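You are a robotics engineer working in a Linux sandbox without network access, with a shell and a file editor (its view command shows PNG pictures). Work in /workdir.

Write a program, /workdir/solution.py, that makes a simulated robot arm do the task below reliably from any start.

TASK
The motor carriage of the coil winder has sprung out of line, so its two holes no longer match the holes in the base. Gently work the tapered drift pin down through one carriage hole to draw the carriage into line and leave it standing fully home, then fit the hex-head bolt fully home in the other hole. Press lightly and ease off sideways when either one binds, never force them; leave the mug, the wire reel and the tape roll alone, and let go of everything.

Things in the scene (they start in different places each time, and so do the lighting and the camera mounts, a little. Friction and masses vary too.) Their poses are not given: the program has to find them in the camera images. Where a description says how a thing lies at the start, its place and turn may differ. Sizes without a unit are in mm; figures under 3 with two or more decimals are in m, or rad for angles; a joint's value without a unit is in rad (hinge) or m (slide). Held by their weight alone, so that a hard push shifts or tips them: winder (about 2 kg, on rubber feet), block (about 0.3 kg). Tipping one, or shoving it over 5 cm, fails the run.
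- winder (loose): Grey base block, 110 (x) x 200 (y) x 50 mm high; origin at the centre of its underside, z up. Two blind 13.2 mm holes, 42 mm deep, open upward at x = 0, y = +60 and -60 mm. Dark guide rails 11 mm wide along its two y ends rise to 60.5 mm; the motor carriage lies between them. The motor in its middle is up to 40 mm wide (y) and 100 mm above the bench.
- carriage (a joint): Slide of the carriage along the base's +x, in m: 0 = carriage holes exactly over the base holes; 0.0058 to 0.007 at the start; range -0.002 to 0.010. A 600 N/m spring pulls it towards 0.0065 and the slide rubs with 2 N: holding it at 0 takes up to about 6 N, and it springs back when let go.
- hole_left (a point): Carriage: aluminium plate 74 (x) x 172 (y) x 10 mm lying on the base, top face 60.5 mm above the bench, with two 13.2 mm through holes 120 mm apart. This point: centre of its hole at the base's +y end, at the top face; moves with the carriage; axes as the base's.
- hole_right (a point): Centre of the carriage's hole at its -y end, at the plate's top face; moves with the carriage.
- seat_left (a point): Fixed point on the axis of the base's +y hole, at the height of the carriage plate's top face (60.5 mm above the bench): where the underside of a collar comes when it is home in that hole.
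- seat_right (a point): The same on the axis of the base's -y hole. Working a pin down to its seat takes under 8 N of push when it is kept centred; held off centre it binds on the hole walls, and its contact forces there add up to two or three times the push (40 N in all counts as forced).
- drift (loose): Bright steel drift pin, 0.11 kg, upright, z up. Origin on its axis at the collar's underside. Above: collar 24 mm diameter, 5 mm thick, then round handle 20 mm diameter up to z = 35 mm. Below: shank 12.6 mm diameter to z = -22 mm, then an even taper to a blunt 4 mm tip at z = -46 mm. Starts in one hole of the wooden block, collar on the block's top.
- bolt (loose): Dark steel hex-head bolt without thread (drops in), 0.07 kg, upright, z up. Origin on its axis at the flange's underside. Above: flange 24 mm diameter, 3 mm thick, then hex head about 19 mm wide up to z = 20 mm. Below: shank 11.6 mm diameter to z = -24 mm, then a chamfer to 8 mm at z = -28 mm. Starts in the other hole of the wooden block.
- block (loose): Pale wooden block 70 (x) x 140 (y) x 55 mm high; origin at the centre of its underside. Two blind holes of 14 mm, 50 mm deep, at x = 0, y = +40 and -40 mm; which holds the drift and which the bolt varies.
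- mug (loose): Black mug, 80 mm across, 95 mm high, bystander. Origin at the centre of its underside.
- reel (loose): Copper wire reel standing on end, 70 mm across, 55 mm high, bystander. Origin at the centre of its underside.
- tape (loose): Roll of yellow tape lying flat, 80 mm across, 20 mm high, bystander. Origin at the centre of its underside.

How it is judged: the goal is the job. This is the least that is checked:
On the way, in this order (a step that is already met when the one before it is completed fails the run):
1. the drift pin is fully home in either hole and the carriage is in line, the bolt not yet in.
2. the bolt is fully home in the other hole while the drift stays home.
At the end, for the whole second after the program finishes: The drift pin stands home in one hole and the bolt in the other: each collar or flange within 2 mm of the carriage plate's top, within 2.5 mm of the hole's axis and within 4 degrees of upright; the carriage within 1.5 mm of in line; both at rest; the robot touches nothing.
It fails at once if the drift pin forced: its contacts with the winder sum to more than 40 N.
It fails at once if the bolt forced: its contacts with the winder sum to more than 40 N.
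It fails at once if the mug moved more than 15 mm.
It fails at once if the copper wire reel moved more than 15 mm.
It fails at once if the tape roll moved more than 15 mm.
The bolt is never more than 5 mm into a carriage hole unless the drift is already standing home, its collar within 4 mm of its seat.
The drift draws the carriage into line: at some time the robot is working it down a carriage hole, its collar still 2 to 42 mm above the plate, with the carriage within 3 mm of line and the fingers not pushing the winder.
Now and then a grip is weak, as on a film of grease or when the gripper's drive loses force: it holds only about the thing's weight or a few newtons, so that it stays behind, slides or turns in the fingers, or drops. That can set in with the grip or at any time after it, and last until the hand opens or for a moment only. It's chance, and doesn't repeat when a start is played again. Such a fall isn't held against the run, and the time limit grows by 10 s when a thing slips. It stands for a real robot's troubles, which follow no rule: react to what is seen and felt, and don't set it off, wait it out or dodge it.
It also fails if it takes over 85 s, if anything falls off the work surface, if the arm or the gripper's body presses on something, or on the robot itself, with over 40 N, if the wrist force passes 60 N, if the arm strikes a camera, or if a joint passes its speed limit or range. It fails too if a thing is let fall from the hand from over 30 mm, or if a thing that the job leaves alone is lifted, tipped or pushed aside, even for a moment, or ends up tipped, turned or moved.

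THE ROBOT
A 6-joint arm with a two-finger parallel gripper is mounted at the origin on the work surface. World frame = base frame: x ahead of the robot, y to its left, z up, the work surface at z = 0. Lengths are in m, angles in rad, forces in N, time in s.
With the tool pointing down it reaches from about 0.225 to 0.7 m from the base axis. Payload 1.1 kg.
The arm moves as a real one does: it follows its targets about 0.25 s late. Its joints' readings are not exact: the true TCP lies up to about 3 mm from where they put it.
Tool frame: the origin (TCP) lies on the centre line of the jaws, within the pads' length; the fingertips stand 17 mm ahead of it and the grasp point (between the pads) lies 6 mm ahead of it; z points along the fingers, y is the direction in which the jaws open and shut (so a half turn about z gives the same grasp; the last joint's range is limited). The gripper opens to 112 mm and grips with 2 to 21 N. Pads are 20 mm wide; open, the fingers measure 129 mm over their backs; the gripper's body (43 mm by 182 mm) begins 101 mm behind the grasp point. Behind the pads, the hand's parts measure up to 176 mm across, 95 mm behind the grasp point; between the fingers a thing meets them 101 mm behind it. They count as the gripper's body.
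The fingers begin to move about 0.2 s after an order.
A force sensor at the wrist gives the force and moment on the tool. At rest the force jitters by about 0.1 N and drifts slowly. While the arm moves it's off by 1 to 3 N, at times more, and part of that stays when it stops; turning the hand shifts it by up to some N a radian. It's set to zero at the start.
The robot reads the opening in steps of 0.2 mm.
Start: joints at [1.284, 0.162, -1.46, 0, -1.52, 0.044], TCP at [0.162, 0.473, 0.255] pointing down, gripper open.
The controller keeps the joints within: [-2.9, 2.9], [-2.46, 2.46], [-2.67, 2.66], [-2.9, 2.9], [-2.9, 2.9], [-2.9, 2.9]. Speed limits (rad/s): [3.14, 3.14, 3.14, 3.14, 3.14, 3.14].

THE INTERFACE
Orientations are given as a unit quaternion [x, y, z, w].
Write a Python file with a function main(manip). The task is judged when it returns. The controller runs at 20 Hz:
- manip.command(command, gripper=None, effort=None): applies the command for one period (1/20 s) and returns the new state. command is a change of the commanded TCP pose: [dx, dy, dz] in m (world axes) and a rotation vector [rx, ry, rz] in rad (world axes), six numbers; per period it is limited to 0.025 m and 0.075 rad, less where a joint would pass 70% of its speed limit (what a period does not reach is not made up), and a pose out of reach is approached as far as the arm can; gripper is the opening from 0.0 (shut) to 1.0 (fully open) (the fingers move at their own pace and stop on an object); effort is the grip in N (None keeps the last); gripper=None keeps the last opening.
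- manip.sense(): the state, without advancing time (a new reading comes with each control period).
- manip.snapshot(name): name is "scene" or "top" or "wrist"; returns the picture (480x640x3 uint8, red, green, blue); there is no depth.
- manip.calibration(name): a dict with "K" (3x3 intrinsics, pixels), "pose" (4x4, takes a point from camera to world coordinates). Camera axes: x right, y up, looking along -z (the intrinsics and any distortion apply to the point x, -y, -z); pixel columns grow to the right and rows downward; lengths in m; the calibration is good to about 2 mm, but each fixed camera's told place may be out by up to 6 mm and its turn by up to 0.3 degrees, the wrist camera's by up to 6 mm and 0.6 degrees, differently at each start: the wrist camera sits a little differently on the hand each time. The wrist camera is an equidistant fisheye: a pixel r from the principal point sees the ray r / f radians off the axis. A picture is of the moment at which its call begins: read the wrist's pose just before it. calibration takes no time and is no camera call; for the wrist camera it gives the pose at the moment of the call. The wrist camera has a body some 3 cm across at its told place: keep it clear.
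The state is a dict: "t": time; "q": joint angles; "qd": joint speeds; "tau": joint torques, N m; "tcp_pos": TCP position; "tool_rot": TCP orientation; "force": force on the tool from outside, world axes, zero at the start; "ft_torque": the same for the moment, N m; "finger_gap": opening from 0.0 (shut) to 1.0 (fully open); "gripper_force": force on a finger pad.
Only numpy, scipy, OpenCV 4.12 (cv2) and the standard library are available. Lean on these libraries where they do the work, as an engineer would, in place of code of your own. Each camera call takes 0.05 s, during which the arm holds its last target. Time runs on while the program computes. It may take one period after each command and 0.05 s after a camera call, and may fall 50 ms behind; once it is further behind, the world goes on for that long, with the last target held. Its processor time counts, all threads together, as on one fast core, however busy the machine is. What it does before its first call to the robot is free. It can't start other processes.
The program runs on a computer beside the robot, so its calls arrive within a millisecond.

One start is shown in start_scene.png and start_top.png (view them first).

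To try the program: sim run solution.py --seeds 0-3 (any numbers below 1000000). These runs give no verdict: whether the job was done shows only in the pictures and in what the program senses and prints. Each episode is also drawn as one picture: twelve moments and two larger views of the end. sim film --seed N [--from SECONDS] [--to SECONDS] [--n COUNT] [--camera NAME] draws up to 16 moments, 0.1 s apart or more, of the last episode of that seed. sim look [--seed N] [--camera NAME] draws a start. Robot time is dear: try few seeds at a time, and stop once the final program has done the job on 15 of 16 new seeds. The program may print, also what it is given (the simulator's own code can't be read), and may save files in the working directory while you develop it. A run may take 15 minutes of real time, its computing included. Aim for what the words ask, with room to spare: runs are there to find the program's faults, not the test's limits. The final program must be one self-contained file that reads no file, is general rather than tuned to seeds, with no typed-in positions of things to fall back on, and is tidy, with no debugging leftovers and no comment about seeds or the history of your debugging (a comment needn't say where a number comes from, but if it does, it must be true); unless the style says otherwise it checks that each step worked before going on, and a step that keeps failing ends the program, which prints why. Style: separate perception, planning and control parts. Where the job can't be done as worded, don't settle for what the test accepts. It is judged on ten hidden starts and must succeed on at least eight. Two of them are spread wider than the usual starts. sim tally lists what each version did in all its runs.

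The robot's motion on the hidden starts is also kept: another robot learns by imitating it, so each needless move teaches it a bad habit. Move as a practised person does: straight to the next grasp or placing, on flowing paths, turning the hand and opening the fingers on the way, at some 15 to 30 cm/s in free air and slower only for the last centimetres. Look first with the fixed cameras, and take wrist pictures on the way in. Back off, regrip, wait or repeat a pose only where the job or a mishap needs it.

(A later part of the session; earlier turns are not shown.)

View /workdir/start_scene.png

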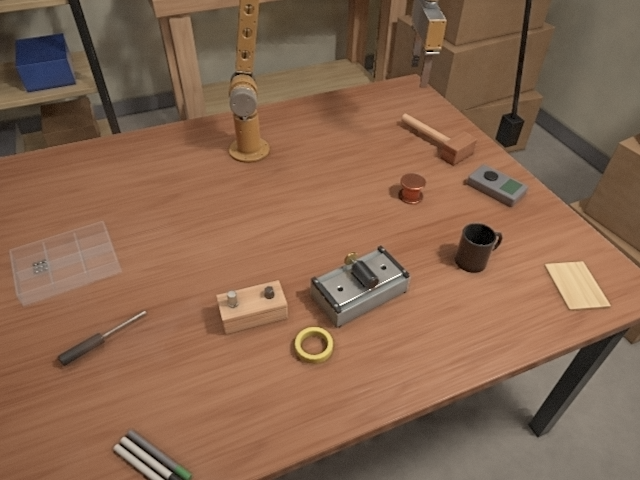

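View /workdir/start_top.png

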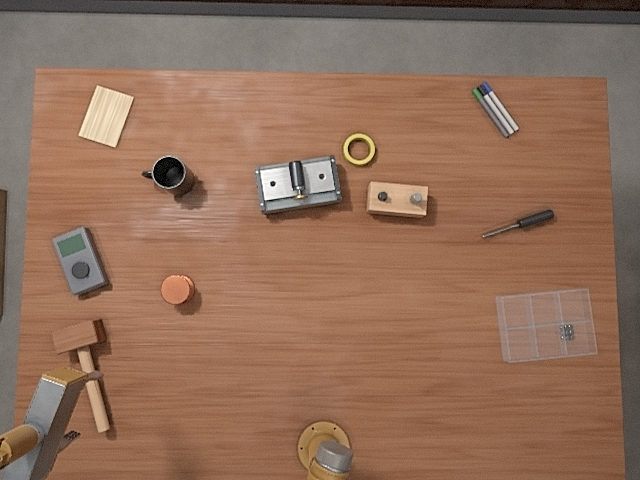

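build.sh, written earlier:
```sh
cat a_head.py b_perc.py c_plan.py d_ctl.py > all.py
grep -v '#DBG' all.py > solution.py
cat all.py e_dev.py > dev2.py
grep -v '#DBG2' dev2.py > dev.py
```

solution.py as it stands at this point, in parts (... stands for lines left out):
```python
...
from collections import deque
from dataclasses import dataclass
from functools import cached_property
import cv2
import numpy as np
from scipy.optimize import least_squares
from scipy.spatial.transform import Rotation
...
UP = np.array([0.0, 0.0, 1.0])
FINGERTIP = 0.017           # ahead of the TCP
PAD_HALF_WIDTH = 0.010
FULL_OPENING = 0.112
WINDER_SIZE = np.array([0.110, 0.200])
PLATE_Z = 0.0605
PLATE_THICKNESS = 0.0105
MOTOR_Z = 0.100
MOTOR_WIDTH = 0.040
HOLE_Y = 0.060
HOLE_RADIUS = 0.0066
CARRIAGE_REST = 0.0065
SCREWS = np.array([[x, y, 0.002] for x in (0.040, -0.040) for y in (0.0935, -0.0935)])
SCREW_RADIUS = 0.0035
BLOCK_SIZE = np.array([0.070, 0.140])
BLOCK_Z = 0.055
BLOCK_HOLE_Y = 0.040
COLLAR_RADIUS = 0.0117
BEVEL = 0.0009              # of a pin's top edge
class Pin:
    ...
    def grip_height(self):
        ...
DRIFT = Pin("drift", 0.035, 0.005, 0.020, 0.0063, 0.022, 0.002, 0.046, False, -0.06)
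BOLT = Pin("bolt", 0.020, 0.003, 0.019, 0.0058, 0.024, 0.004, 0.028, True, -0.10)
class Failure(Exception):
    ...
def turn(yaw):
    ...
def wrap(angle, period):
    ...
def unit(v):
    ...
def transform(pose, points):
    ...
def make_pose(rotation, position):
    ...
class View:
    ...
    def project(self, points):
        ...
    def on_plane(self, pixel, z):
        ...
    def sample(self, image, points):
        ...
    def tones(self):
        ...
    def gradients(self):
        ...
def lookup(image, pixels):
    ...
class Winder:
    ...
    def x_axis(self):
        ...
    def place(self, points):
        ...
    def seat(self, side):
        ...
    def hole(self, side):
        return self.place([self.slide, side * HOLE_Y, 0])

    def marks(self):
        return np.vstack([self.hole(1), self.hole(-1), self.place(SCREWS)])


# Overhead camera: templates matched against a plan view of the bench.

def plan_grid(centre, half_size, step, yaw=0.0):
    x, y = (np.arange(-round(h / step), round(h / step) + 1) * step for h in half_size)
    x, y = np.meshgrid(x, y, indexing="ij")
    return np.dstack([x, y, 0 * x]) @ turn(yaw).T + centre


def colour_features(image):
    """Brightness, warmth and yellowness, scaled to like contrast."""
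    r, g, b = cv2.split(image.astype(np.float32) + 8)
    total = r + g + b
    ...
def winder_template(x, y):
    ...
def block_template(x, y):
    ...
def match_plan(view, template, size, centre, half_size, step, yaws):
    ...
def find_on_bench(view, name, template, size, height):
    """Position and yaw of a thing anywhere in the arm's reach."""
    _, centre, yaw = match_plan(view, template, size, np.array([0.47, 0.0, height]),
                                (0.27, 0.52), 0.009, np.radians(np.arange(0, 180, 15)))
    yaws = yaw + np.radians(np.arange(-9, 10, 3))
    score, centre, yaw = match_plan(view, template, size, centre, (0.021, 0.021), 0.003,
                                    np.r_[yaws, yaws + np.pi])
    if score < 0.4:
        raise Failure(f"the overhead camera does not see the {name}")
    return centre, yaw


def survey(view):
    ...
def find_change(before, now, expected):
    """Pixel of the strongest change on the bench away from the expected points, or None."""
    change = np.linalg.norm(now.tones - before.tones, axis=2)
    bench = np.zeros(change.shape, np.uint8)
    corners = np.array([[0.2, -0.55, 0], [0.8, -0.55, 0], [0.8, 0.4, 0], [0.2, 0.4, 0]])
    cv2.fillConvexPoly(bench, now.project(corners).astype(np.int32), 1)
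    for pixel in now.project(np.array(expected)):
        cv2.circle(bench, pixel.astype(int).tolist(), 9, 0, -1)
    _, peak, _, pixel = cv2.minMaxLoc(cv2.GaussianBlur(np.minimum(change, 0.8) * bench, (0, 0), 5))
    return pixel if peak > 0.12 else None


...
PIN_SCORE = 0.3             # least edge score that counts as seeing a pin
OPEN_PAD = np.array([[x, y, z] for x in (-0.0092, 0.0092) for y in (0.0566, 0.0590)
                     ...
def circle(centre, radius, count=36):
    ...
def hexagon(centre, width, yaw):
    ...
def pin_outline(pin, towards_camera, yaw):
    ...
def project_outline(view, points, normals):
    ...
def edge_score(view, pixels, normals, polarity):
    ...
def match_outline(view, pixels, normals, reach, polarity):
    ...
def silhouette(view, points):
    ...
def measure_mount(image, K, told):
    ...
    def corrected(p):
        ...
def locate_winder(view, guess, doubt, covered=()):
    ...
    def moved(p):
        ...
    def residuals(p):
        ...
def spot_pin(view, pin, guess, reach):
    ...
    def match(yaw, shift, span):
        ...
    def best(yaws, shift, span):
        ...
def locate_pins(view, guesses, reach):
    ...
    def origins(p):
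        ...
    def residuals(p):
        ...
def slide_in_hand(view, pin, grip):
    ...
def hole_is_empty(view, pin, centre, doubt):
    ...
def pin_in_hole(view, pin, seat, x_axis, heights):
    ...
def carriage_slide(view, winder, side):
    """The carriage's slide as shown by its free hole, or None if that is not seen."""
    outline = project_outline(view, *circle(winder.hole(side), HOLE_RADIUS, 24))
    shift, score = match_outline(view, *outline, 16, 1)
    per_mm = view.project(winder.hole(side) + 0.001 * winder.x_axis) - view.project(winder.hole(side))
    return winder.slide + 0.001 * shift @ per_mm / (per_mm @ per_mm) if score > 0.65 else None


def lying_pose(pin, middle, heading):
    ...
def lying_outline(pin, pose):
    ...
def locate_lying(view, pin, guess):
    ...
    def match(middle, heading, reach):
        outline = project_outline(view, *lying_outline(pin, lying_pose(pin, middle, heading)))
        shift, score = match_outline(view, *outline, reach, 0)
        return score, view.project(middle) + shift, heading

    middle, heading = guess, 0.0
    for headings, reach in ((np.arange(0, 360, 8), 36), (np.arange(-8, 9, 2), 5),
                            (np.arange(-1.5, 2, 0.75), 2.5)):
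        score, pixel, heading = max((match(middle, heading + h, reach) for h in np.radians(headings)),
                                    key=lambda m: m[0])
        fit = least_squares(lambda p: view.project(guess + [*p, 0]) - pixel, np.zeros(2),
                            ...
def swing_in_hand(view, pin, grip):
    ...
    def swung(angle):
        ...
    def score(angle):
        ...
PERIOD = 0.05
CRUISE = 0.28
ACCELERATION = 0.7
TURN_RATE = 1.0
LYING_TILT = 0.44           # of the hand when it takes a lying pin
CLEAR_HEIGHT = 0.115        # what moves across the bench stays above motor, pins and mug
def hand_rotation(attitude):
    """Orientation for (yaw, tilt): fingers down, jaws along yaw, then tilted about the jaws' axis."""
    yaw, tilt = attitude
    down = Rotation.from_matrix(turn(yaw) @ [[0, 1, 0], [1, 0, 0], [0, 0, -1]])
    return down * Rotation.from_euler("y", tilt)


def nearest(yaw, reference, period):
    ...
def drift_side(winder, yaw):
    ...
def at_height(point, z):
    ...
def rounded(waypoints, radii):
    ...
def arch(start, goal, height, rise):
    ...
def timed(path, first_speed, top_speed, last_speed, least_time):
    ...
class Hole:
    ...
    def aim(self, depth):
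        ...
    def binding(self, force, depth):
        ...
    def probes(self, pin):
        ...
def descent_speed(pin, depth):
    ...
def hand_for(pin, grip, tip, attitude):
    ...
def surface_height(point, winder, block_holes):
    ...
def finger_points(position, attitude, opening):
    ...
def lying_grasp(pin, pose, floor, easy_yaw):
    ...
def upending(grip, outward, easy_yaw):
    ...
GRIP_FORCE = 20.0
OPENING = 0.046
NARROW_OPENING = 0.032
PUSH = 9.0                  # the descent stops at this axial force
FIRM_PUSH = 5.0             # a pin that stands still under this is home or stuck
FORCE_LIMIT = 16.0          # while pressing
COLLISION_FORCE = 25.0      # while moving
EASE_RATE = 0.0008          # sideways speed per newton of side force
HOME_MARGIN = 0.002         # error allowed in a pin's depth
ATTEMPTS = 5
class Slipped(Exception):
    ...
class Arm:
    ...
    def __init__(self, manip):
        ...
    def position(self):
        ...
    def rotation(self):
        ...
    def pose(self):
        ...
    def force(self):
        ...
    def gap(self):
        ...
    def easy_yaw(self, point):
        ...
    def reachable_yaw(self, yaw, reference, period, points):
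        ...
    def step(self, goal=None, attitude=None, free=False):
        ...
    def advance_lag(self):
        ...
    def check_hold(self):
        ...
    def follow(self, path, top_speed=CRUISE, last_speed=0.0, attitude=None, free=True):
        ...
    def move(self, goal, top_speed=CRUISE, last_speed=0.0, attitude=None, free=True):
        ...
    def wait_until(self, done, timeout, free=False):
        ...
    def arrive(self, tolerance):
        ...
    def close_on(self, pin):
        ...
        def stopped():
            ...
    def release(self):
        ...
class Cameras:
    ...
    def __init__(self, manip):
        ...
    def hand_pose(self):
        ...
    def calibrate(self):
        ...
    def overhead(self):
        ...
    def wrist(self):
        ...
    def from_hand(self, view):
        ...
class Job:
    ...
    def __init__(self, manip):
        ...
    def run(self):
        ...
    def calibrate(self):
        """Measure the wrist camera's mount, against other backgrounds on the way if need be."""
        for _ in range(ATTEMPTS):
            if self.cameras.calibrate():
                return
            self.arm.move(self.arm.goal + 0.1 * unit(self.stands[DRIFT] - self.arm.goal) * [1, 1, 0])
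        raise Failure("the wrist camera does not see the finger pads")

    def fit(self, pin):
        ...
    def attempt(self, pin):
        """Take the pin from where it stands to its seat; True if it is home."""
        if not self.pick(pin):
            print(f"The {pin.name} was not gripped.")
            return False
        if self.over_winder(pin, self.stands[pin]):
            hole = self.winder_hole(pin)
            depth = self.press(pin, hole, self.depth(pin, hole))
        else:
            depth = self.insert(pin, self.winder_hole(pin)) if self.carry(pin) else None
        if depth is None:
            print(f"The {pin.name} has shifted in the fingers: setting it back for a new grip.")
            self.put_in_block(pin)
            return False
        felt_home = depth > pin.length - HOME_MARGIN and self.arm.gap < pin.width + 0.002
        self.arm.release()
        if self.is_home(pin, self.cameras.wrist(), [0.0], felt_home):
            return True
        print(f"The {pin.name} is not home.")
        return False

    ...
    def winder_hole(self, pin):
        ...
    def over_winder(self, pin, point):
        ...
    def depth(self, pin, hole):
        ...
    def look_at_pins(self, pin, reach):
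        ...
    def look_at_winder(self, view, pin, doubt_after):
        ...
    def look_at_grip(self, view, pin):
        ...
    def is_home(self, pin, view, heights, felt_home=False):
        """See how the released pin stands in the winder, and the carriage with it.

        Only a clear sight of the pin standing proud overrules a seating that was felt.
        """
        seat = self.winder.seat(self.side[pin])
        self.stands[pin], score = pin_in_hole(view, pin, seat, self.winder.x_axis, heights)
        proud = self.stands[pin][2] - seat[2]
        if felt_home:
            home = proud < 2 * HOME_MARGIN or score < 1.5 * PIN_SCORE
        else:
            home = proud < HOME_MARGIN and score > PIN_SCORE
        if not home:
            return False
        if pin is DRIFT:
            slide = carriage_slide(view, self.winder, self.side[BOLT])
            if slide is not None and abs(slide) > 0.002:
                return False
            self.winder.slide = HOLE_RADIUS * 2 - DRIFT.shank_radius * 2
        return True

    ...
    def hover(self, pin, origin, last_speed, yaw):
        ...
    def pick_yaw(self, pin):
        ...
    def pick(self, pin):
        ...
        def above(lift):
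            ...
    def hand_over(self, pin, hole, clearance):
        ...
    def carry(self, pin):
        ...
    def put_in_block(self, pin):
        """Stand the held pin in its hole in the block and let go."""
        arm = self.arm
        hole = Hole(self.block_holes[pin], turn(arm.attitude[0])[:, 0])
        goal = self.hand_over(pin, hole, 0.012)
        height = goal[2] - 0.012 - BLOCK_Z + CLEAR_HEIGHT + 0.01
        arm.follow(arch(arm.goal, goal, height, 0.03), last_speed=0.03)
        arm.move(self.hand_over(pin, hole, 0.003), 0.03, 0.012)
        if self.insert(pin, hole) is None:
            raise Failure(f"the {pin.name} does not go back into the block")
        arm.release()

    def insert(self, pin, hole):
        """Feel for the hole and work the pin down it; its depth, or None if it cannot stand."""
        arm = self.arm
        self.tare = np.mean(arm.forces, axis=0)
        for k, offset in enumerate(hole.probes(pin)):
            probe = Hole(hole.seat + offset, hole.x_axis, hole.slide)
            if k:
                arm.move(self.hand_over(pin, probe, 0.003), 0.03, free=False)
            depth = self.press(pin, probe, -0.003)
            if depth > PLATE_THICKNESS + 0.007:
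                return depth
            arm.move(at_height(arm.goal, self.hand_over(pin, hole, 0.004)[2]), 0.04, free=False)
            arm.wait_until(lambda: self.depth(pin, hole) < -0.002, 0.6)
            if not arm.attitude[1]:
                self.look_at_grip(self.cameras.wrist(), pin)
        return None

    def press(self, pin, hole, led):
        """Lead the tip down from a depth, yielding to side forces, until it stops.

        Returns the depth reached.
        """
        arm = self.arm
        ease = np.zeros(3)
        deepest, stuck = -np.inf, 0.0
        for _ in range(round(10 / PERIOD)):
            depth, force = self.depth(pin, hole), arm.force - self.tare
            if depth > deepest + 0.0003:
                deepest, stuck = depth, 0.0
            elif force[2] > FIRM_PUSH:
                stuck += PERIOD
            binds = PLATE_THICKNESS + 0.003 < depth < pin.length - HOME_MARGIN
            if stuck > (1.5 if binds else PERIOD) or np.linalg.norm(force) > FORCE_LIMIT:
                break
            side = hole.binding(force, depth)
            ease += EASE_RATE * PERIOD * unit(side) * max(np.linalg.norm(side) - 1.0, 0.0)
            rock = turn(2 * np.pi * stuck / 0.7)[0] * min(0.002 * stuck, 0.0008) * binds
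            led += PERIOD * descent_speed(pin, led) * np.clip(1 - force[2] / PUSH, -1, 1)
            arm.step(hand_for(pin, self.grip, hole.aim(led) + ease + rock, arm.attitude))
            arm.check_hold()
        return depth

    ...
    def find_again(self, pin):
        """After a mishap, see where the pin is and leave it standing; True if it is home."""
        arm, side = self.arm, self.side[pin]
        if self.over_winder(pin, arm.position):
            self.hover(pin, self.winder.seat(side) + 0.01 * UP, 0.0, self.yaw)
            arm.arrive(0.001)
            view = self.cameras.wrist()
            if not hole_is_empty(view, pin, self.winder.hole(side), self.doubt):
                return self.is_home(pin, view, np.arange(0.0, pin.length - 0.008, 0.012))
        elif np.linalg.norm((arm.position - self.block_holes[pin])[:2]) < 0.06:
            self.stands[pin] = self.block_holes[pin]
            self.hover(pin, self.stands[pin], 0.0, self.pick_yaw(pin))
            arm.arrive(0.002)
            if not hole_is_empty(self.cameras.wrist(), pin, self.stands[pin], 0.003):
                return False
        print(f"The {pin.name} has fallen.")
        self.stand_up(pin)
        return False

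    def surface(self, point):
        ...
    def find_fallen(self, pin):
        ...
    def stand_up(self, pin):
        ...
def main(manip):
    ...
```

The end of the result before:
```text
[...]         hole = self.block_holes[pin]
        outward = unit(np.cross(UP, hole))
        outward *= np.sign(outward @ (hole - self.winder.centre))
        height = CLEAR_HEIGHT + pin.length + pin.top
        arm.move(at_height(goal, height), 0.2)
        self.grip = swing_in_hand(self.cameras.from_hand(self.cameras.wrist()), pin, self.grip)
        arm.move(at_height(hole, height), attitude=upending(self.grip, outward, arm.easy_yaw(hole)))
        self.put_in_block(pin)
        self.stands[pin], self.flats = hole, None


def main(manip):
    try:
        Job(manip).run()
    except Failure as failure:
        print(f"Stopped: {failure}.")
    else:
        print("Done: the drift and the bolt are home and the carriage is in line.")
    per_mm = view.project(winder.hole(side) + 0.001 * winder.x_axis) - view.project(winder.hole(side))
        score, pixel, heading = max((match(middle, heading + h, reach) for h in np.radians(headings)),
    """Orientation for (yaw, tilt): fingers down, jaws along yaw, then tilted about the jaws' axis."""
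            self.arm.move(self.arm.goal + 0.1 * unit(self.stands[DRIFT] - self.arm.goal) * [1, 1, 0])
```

```bash
cd /workdir; python3 - <<'E'
def rep(s,a,b):
    assert s.count(a)==1,(s.count(a),a); return s.replace(a,b)
s=open('b_perc.py').read()
s=rep(s,"against a plan view of the bench.\n","""against a plan view of the bench.

WORK_CENTRE = np.array([0.47, 0.0, 0.0])        # the part of the bench that is searched
WORK_HALF_SIZE = (0.27, 0.52)

""")
s=rep(s,'''np.array([0.47, 0.0, height]),
                                (0.27, 0.52), 0.009''','''WORK_CENTRE + height * UP,
                                WORK_HALF_SIZE, 0.009''')
s=rep(s,"np.array([[0.2, -0.55, 0], [0.8, -0.55, 0], [0.8, 0.4, 0], [0.2, 0.4, 0]])","WORK_CENTRE + np.c_[[1, 1, -1, -1], [1, -1, -1, 1], [0] * 4] * [*WORK_HALF_SIZE, 0]")
s=rep(s,'''    outline = project_outline(view, *circle(winder.hole(side), HOLE_RADIUS, 24))
    shift, score = match_outline(view, *outline, 16, 1)
    per_mm = view.project(winder.hole(side) + 0.001 * winder.x_axis) - view.project(winder.hole(side))
''','''    hole = winder.hole(side)
    outline = project_outline(view, *circle(hole, HOLE_RADIUS, 24))
    shift, score = match_outline(view, *outline, 16, 1)
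    per_mm = view.project(hole + 0.001 * winder.x_axis) - view.project(hole)
''')
s=rep(s,'''        score, pixel, heading = max((match(middle, heading + h, reach) for h in np.radians(headings)),
                                    key=lambda m: m[0])
''','''        matches = [match(middle, heading + h, reach) for h in np.radians(headings)]
        score, pixel, heading = max(matches, key=lambda m: m[0])
''')
open('b_perc.py','w').write(s)
s=open('c_plan.py').read()
s=rep(s,"fingers down, jaws along yaw, then tilted about the jaws' axis.","fingers down, jaws along yaw, tilted about the jaws' axis.")
open('c_plan.py','w').write(s)
s=open('d_ctl.py').read()
s=rep(s,'''            self.arm.move(self.arm.goal + 0.1 * unit(self.stands[DRIFT] - self.arm.goal) * [1, 1, 0])
''','''            onward = unit((self.stands[DRIFT] - self.arm.goal) * [1, 1, 0])
            self.arm.move(self.arm.goal + 0.1 * onward)
''')
s=rep(s,'''            hole = self.winder_hole(pin)
            depth = self.press(pin, hole, self.depth(pin, hole))
''','''            depth = self.press(pin, self.winder_hole(pin))
''')
s=rep(s,"self.press(pin, probe, -0.003)","self.press(pin, probe)")
s=rep(s,'''    def press(self, pin, hole, led):
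        """Lead the tip down from a depth, yielding to side forces, until it stops.

        Returns the depth reached.
        """
        arm = self.arm
''','''    def press(self, pin, hole):
        """Lead the tip down, yielding to side forces, until it stops; the depth reached."""
        arm = self.arm
        led = self.depth(pin, hole) + arm.position[2] - arm.goal[2]
''')
s=rep(s,'''        height = goal[2] - 0.012 - BLOCK_Z + CLEAR_HEIGHT + 0.01
        arm.follow(arch(arm.goal, goal, height, 0.03), last_speed=0.03)
        arm.move(self.hand_over(pin, hole, 0.003), 0.03, 0.012)
''','''        just_lifted = np.linalg.norm((goal - arm.goal)[:2]) < 0.005 and arm.goal[2] < goal[2]
        if not just_lifted:
            height = goal[2] - 0.012 - BLOCK_Z + CLEAR_HEIGHT + 0.01
            arm.follow(arch(arm.goal, goal, height, 0.03), last_speed=0.03)
            arm.move(self.hand_over(pin, hole, 0.003), 0.03, 0.012)
''')
s=rep(s,"[:2]) < 0.06:","[:2]) < 0.1:")
s=rep(s,'''        felt_home = depth >''','''        print(f"The {pin.name} stops {1000 * depth:.1f} mm down, of {1000 * pin.length:.0f} mm.")
        felt_home = depth >''')
s=rep(s,'''            if slide is not None and abs(slide) > 0.002:
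                return False
            self.winder.slide = HOLE_RADIUS * 2 - DRIFT.shank_radius * 2
''','''            if slide is not None:
                print(f"The carriage is seen {1000 * slide:.1f} mm from line.")
                if abs(slide) > 0.002:
                    return False
            self.winder.slide = 2 * (HOLE_RADIUS - DRIFT.shank_radius)      # the drift's play
''')
open('d_ctl.py','w').write(s)
E
sh build.sh; awk 'length>100' solution.py; sim run solution.py --seeds 200-207
```

```text
seed 200: ran (23.09 s, 0.34 s of it while the program computed)
  peaks (forces smoothed over 0.04 s; joint_speed as a share of its limit): {'wrist_N': 6.19, 'joint_speed': 0.29}
  printed:
    The drift stops 45.8 mm down, of 46 mm.
    The carriage is seen 1.1 mm from line.
    The bolt stops 27.7 mm down, of 28 mm.
    Done: the drift and the bolt are home and the carriage is in line.
seed 201: ran (23.79 s, 0.34 s of it while the program computed)
  peaks (forces smoothed over 0.04 s; joint_speed as a share of its limit): {'wrist_N': 7.19, 'joint_speed': 0.36}
  printed:
    The drift stops 46.9 mm down, of 46 mm.
    The carriage is seen 0.8 mm from line.
    The bolt stops 28.8 mm down, of 28 mm.
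    Done: the drift and the bolt are home and the carriage is in line.
seed 202: ran (23.18 s, 0.33 s of it while the program computed)
  peaks (forces smoothed over 0.04 s; joint_speed as a share of its limit): {'wrist_N': 6.93, 'joint_speed': 0.3}
  printed:
    The drift stops 46.9 mm down, of 46 mm.
    The carriage is seen 0.7 mm from line.
    The bolt stops 29.1 mm down, of 28 mm.
    Done: the drift and the bolt are home and the carriage is in line.
seed 203: ran (22.75 s, 0.35 s of it while the program computed)
  peaks (forces smoothed over 0.04 s; joint_speed as a share of its limit): {'wrist_N': 6.89, 'joint_speed': 0.23}
  printed:
    The drift stops 46.4 mm down, of 46 mm.
    The carriage is seen 1.0 mm from line.
    The bolt stops 29.1 mm down, of 28 mm.
    Done: the drift and the bolt are home and the carriage is in line.
seed 204: ran (27.22 s, 0.32 s of it while the program computed)
  peaks (forces smoothed over 0.04 s; joint_speed as a share of its limit): {'wrist_N': 5.65, 'joint_speed': 0.27}
  printed:
    The drift stops 46.1 mm down, of 46 mm.
    The carriage is seen 1.2 mm from line.
    The bolt slipped from the fingers.
    The bolt stops 30.0 mm down, of 28 mm.
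    Done: the drift and the bolt are home and the carriage is in line.
seed 205: ran (23.03 s, 0.33 s of it while the program computed)
  peaks (forces smoothed over 0.04 s; joint_speed as a share of its limit): {'wrist_N': 6.72, 'joint_speed': 0.28}
  printed:
    The drift stops 46.5 mm down, of 46 mm.
    The carriage is seen 1.0 mm from line.
    The bolt stops 28.6 mm down, of 28 mm.
    Done: the drift and the bolt are home and the carriage is in line.
seed 206: ran (22.43 s, 0.33 s of it while the program computed)
  peaks (forces smoothed over 0.04 s; joint_speed as a share of its limit): {'wrist_N': 6.6, 'joint_speed': 0.27}
  printed:
    The drift stops 46.0 mm down, of 46 mm.
    The carriage is seen 0.7 mm from line.
    The bolt stops 27.9 mm down, of 28 mm.
    Done: the drift and the bolt are home and the carriage is in line.
seed 207: ran (23.33 s, 0.33 s of it while the program computed)
  peaks (forces smoothed over 0.04 s; joint_speed as a share of its limit): {'wrist_N': 6.59, 'joint_speed': 0.31}
  printed:
    The drift stops 47.5 mm down, of 46 mm.
    The carriage is seen 1.1 mm from line.
    The bolt stops 29.9 mm down, of 28 mm.
    Done: the drift and the bolt are home and the carriage is in line.
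seed 200 drawn, picture: /workdir/pics/film_46_200.png
seed 201 drawn, picture: /workdir/pics/film_46_201.png
seed 202 drawn, picture: /workdir/pics/film_46_202.png
seed 203 drawn, picture: /workdir/pics/film_46_203.png
seed 204 drawn, picture: /workdir/pics/film_46_204.png
seed 205 drawn, picture: /workdir/pics/film_46_205.png
seed 206 drawn, picture: /workdir/pics/film_46_206.png
seed 207 drawn, picture: /workdir/pics/film_46_207.png
8 run
```

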